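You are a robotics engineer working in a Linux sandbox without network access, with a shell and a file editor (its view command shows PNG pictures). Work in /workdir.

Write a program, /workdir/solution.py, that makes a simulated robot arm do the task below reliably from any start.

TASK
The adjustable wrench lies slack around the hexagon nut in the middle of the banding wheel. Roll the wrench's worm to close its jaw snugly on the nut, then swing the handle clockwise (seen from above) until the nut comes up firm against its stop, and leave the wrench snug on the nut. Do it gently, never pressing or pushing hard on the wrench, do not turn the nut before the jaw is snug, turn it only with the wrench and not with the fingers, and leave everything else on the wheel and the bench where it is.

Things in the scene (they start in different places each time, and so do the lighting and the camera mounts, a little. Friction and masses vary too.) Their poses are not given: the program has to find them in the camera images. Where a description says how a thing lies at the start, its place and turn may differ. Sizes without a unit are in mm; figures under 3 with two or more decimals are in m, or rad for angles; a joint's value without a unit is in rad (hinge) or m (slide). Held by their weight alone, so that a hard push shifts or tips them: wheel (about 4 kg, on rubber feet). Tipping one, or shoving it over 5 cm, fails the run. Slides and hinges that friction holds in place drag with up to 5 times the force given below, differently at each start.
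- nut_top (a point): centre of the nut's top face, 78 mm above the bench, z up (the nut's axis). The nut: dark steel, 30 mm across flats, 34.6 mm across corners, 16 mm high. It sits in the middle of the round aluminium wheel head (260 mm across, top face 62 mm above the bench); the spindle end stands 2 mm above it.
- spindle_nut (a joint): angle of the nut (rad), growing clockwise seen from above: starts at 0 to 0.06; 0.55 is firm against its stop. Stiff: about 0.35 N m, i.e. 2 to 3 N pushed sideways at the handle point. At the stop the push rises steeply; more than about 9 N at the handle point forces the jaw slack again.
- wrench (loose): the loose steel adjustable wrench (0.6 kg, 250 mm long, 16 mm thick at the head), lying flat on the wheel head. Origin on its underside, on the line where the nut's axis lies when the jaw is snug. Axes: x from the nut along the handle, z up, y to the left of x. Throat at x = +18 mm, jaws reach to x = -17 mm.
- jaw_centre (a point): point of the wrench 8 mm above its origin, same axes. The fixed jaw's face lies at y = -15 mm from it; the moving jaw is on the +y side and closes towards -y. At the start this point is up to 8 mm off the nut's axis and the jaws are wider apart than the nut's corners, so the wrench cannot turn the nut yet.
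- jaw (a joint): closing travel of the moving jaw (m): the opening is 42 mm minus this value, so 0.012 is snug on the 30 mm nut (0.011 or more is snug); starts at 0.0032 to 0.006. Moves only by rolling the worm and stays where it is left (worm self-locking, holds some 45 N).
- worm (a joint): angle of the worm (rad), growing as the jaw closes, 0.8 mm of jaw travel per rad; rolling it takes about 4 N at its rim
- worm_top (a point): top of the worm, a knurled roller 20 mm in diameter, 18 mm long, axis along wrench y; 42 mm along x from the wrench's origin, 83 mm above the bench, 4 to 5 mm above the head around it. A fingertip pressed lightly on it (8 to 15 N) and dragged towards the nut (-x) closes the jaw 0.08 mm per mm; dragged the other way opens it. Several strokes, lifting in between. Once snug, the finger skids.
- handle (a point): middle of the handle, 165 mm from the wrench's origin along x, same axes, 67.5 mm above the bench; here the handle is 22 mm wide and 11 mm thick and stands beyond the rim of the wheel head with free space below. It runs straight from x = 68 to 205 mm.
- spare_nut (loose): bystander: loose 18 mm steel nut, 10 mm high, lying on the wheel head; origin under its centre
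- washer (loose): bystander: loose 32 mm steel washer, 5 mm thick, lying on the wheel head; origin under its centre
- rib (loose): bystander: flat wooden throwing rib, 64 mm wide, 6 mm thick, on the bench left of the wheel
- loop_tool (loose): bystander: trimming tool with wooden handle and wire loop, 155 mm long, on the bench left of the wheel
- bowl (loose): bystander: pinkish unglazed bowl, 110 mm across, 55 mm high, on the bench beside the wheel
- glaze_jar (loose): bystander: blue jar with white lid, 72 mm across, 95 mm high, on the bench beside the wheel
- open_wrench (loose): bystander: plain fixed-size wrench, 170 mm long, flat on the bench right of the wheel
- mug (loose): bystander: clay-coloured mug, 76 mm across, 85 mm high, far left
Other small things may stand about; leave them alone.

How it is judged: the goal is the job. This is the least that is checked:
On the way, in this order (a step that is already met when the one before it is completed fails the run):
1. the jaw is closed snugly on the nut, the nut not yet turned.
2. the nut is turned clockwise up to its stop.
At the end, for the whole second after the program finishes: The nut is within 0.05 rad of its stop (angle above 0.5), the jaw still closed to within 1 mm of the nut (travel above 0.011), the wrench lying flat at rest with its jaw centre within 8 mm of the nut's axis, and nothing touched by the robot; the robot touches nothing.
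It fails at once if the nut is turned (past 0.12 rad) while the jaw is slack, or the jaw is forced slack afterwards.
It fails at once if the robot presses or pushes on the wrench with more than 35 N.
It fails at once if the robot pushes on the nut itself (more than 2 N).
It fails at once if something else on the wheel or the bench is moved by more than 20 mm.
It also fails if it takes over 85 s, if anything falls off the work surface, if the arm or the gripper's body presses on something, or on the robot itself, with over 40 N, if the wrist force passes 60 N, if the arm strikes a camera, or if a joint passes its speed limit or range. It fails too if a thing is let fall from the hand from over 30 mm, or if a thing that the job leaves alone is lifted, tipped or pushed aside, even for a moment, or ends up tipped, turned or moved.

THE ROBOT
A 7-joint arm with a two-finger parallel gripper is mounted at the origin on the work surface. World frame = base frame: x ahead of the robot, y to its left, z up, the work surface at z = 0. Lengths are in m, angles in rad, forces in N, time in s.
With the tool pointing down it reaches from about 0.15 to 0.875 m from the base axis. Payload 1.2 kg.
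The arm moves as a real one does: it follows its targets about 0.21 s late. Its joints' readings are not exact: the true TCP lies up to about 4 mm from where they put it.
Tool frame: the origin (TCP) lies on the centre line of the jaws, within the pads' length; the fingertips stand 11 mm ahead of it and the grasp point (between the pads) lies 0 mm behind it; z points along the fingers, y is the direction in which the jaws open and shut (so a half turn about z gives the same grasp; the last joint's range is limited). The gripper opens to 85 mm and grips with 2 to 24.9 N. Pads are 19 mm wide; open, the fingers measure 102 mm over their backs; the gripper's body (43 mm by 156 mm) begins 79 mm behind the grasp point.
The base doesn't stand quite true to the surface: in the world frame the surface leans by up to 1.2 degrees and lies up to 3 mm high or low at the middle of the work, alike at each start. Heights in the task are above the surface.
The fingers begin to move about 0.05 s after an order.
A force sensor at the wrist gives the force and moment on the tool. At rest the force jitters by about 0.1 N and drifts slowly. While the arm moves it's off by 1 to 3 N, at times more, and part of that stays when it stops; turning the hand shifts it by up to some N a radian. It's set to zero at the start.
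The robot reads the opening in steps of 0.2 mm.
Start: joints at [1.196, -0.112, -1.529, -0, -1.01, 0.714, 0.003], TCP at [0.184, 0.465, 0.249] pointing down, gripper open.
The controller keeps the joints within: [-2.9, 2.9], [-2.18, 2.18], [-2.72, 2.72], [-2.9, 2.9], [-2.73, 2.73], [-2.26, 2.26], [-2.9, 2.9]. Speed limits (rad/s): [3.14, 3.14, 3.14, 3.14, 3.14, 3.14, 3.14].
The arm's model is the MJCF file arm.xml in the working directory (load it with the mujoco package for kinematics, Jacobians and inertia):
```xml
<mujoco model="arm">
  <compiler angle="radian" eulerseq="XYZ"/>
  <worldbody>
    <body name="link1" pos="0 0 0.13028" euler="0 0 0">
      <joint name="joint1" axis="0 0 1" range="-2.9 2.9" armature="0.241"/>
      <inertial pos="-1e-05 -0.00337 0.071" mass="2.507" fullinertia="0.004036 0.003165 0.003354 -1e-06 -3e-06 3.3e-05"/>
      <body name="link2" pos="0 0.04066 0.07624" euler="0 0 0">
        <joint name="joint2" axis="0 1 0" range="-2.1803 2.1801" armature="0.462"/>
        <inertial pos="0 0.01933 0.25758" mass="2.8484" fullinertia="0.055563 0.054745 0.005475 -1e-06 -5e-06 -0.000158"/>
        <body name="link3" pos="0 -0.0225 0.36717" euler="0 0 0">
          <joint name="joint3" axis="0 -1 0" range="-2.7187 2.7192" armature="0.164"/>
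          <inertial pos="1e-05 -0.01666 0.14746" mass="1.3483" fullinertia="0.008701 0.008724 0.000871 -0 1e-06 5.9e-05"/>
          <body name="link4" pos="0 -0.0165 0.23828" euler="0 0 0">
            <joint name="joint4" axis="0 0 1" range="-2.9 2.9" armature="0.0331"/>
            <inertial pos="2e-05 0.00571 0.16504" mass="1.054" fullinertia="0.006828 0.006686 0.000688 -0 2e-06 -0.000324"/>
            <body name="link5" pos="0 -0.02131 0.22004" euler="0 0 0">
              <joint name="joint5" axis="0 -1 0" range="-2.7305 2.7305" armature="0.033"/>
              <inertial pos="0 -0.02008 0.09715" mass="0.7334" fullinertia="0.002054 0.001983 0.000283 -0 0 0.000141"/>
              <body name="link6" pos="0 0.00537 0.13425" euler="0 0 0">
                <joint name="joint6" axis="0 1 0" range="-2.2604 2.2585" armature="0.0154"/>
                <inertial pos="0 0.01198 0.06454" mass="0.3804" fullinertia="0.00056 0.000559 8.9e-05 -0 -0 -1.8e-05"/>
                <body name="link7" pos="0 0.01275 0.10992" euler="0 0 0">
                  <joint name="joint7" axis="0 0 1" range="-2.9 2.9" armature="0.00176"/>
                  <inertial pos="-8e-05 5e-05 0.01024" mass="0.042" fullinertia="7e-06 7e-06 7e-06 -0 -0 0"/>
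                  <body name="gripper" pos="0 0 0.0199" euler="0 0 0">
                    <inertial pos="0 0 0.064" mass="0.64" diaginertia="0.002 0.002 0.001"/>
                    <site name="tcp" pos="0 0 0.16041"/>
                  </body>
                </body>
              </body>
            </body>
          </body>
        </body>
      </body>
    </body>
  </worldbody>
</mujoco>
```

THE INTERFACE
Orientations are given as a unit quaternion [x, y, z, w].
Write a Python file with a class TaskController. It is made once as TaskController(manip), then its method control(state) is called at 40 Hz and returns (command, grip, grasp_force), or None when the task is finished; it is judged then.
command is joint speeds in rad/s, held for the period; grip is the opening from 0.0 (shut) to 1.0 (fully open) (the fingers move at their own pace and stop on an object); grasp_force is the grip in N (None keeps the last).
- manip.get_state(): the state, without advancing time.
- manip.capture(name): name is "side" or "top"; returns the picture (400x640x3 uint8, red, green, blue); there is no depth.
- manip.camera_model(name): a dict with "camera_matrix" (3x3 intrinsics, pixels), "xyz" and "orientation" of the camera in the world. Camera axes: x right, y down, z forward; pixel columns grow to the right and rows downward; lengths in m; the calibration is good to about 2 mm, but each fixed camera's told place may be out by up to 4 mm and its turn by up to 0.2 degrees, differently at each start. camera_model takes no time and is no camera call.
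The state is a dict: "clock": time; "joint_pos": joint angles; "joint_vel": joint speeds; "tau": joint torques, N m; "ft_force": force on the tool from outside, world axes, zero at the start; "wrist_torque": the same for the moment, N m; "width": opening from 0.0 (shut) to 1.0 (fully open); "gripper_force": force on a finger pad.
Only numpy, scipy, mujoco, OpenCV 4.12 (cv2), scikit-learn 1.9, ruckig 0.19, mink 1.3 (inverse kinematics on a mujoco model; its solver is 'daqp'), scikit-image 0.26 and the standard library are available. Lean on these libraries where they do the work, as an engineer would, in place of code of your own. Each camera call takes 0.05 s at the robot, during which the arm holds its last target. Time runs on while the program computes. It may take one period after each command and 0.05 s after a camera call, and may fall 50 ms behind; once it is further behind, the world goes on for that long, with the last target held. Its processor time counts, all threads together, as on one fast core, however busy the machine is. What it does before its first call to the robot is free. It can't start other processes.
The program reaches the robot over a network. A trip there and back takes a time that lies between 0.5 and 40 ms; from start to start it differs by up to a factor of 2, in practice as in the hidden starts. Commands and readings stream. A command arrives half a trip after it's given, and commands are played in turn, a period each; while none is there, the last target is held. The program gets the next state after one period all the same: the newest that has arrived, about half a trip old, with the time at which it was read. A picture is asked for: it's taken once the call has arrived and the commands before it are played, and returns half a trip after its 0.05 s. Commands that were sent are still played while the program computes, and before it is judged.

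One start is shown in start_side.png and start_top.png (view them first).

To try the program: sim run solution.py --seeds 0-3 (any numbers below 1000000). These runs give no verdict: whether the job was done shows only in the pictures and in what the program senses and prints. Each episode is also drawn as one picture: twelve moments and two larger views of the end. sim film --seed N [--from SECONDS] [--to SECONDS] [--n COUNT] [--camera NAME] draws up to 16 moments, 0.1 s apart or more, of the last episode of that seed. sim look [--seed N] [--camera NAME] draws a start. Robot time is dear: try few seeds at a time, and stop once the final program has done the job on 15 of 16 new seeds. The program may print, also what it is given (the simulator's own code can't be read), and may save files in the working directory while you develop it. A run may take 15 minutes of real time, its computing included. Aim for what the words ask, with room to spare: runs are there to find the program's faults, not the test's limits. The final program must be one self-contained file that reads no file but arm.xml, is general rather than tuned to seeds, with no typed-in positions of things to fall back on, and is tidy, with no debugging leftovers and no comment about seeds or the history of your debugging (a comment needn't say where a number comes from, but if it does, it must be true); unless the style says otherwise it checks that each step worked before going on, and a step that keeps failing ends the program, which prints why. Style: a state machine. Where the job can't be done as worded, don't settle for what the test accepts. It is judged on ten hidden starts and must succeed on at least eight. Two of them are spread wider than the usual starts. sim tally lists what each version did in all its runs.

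View /workdir/start_side.png

View /workdir/start_top.png

```bash
cd /workdir; ls -la; sim --help; sim run --help; sim look --help; sim film --help; nproc
```

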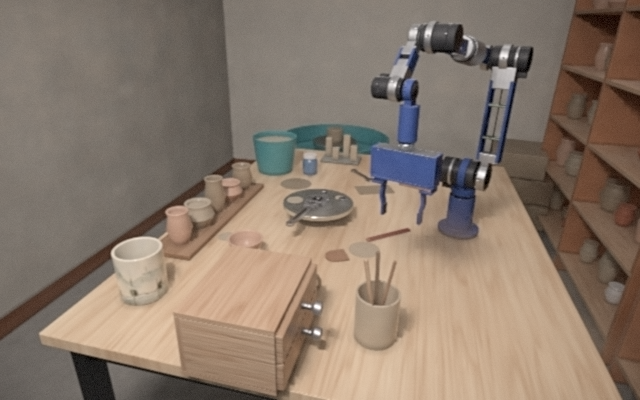

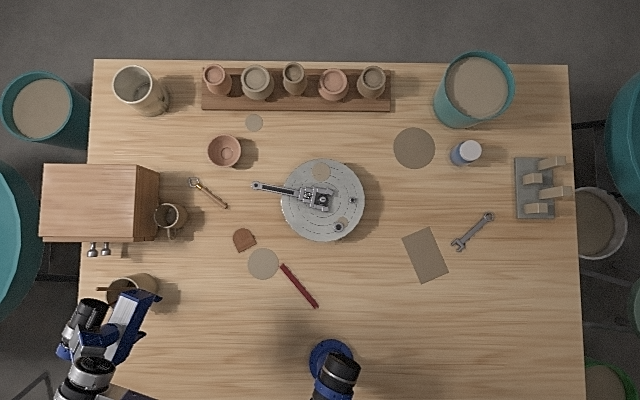

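```text
total 736
drwxr-xr-x  3 agent agent   4096 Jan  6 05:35 .
drwxr-xr-x 23 root  root    4096 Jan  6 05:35 ..
-rw-r--r--  1 agent agent   2393 Jan  1  1970 arm.xml
drwxr-xr-x  2 agent agent   4096 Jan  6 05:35 pics
-rw-r--r--  1 agent agent 341522 Jan  1  1970 start_side.png
-rw-r--r--  1 agent agent 389443 Jan  1  1970 start_top.png
usage: sim [-h] {run,look,film,tally} ...

positional arguments:
  {run,look,film,tally}

options:
  -h, --help            show this help message and exit
usage: sim run [-h] [--seeds SEEDS] [--film] program

positional arguments:
  program

options:
  -h, --help     show this help message and exit
  --seeds SEEDS
  --film
usage: sim look [-h] [--seed SEED] [--camera CAMERA]

options:
  -h, --help       show this help message and exit
  --seed SEED
  --camera CAMERA
usage: sim film [-h] [--seed SEED] [--from START] [--to STOP] [--n N]
                [--camera CAMERA]

options:
  -h, --help       show this help message and exit
  --seed SEED
  --from START
  --to STOP
  --n N
  --camera CAMERA
4
```

```bash
cd /workdir; cat > probe.py <<'E'
import numpy as np, cv2, pickle, time, os
class TaskController:
    def __init__(s, m):
        s.m=m
    def control(s, st):
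        print(st)
        d={}
        for n in ("top","side"):
            d[n+'_cam']=s.m.camera_model(n); print(d[n+'_cam'])
            d[n]=[s.m.capture(n) for _ in range(4)]
        os.makedirs('data',exist_ok=True)
        pickle.dump(d,open('data/p%02d.pkl'%len(os.listdir('data')),'wb'))
        return None
E
sim run probe.py --seeds 0; ls pics data; sim look --seed 1 --camera top
python -c "
import cv2
a=cv2.imread('start_top.png')[145:255,235:385];b=cv2.imread('start_side.png')[165:245,260:380]
cv2.imwrite('z.png',cv2.resize(a,None,fx=8,fy=8,interpolation=cv2.INTER_CUBIC));cv2.imwrite('z2.png',cv2.resize(b,None,fx=8,fy=8,interpolation=cv2.INTER_CUBIC))"
```

View /workdir/z.png

View /workdir/z2.png

```text
seed 0: ran (1.97 s)
  peaks (forces smoothed over 0.04 s; joint_speed as a share of its limit): {'wrist_N': 0.1, 'joint_speed': 0.0}
  printed:
    {'clock': 0.0, 'joint_pos': array([ 1.19903911e+00, -1.07845709e-01, -1.53377550e+00,  1.37627061e-04,
           -1.01577020e+00,  7.11667236e-01,  3.49704866e-03]), 'joint_vel': array([-0.00152779,  0.0018813 , -0.00243269, -0.00076284, -0.00514739,
           -0.01223665,  0.00025224]), 'tau': array([-6.64378886e-02, -1.26822164e+01,  1.52873454e+01, -5.69565799e-01,
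            1.30934851e+00,  2.70170819e-03,  1.03026884e-02]), 'ft_force': array([0., 0., 0.]), 'wrist_torque': array([-0.00224233, -0.00145042, -0.00337282]), 'gripper_force': 0.0, 'width': 0.9995745686598914}
    {'camera_matrix': array([[378.74331638,   0.        , 324.28895649],
           [  0.        , 378.74331638, 195.59713746],
           [  0.        ,   0.        ,   1.        ]]), 'xyz': array([0.4223079 , 0.02332384, 1.21198787]), 'orientation': array([-0.70443789,  0.70822167, -0.03688208,  0.02879313])}
    {'camera_matrix': array([[409.11541515,   0.        , 317.10388562],
           [  0.        , 409.11541515, 191.4304107 ],
           [  0.        ,   0.        ,   1.        ]]), 'xyz': array([0.18484902, 1.35893125, 0.63666475]), 'orientation': array([-0.11513602,  0.82112053, -0.55554136,  0.06227815])}
1 run
data:
p00.pkl

pics:
picture: /workdir/pics/look_1.png
```

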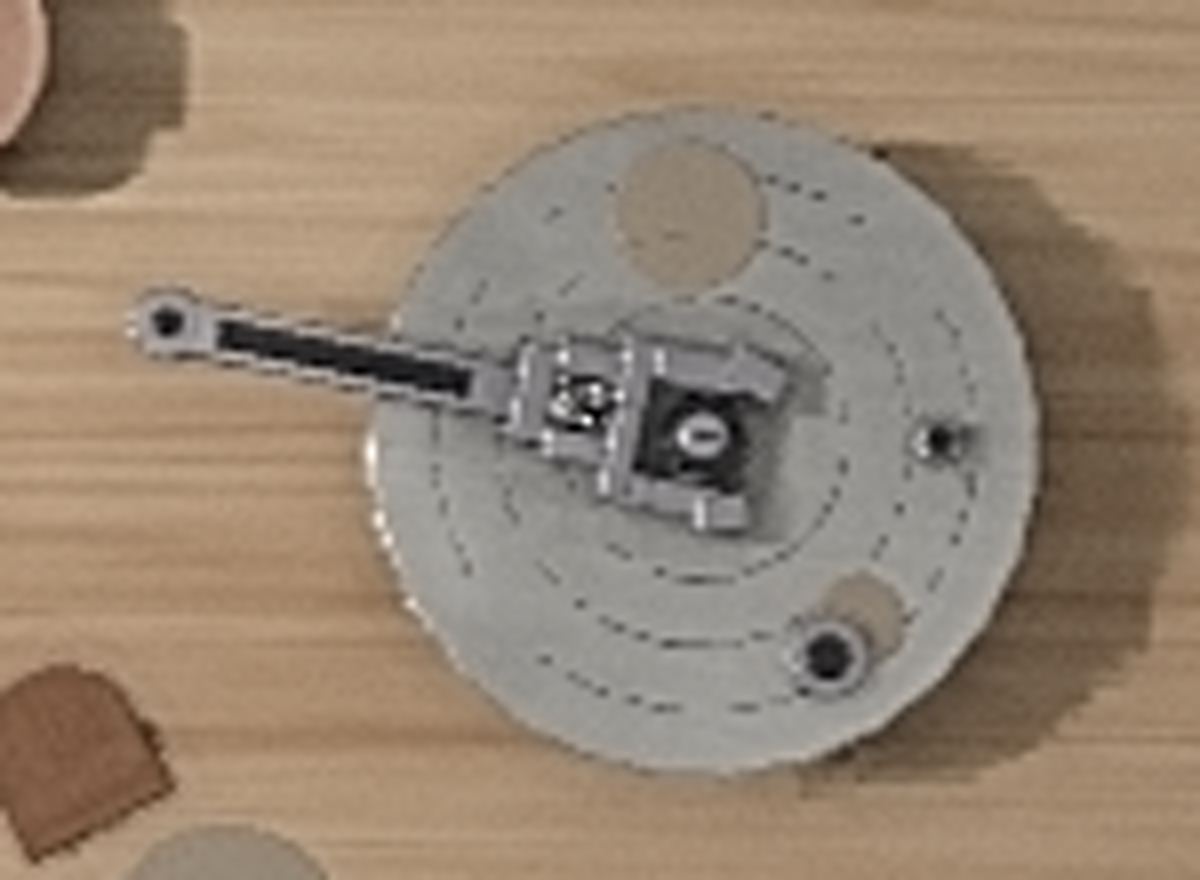

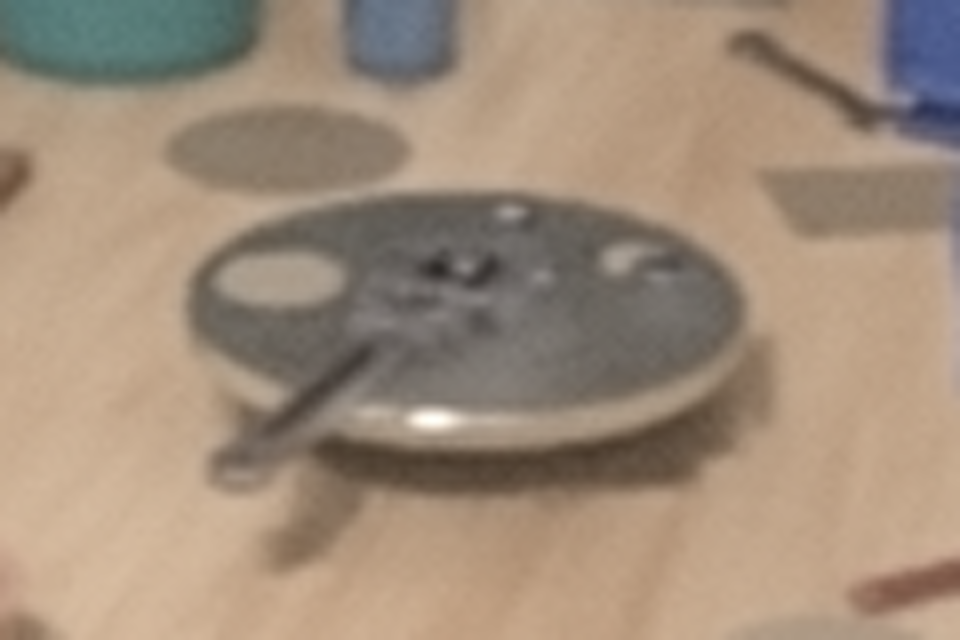

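```bash
cd /workdir; sim run probe.py --seeds 1-7 | grep -v -e "^  " ; for i in $(seq 8 39); do sim look --seed $i --camera top >/dev/null; done; python -c "
import cv2,numpy as np
print(cv2.imread('pics/look_8.png').shape)
ims=[cv2.imread('pics/look_%d.png'%i)[90:310,190:450] for i in range(8,38)]
cv2.imwrite('z.png',np.vstack([np.hstack(ims[i:i+6]) for i in range(0,30,6)]))"
```

View /workdir/z.png

```text
seed 1: ran (1.95 s)
seed 2: ran (1.95 s)
seed 3: ran (1.89 s)
seed 4: ran (1.99 s)
seed 5: ran (2.02 s)
seed 6: ran (1.92 s)
seed 7: ran (2.02 s)
7 run
(400, 640, 3)
[ WARN:0@0.188] global loadsave.cpp:275 findDecoder imread_('pics/look_34.png'): can't open/read file: check file path/integrity
Traceback (most recent call last):
  File "<string>", line 4, in <module>
    ims=[cv2.imread('pics/look_%d.png'%i)[90:310,190:450] for i in range(8,38)]
         ~~~~~~~~~~~~~~~~~~~~~~~~~~~~~~~~^^^^^^^^^^^^^^^^
TypeError: 'NoneType' object is not subscriptable
```

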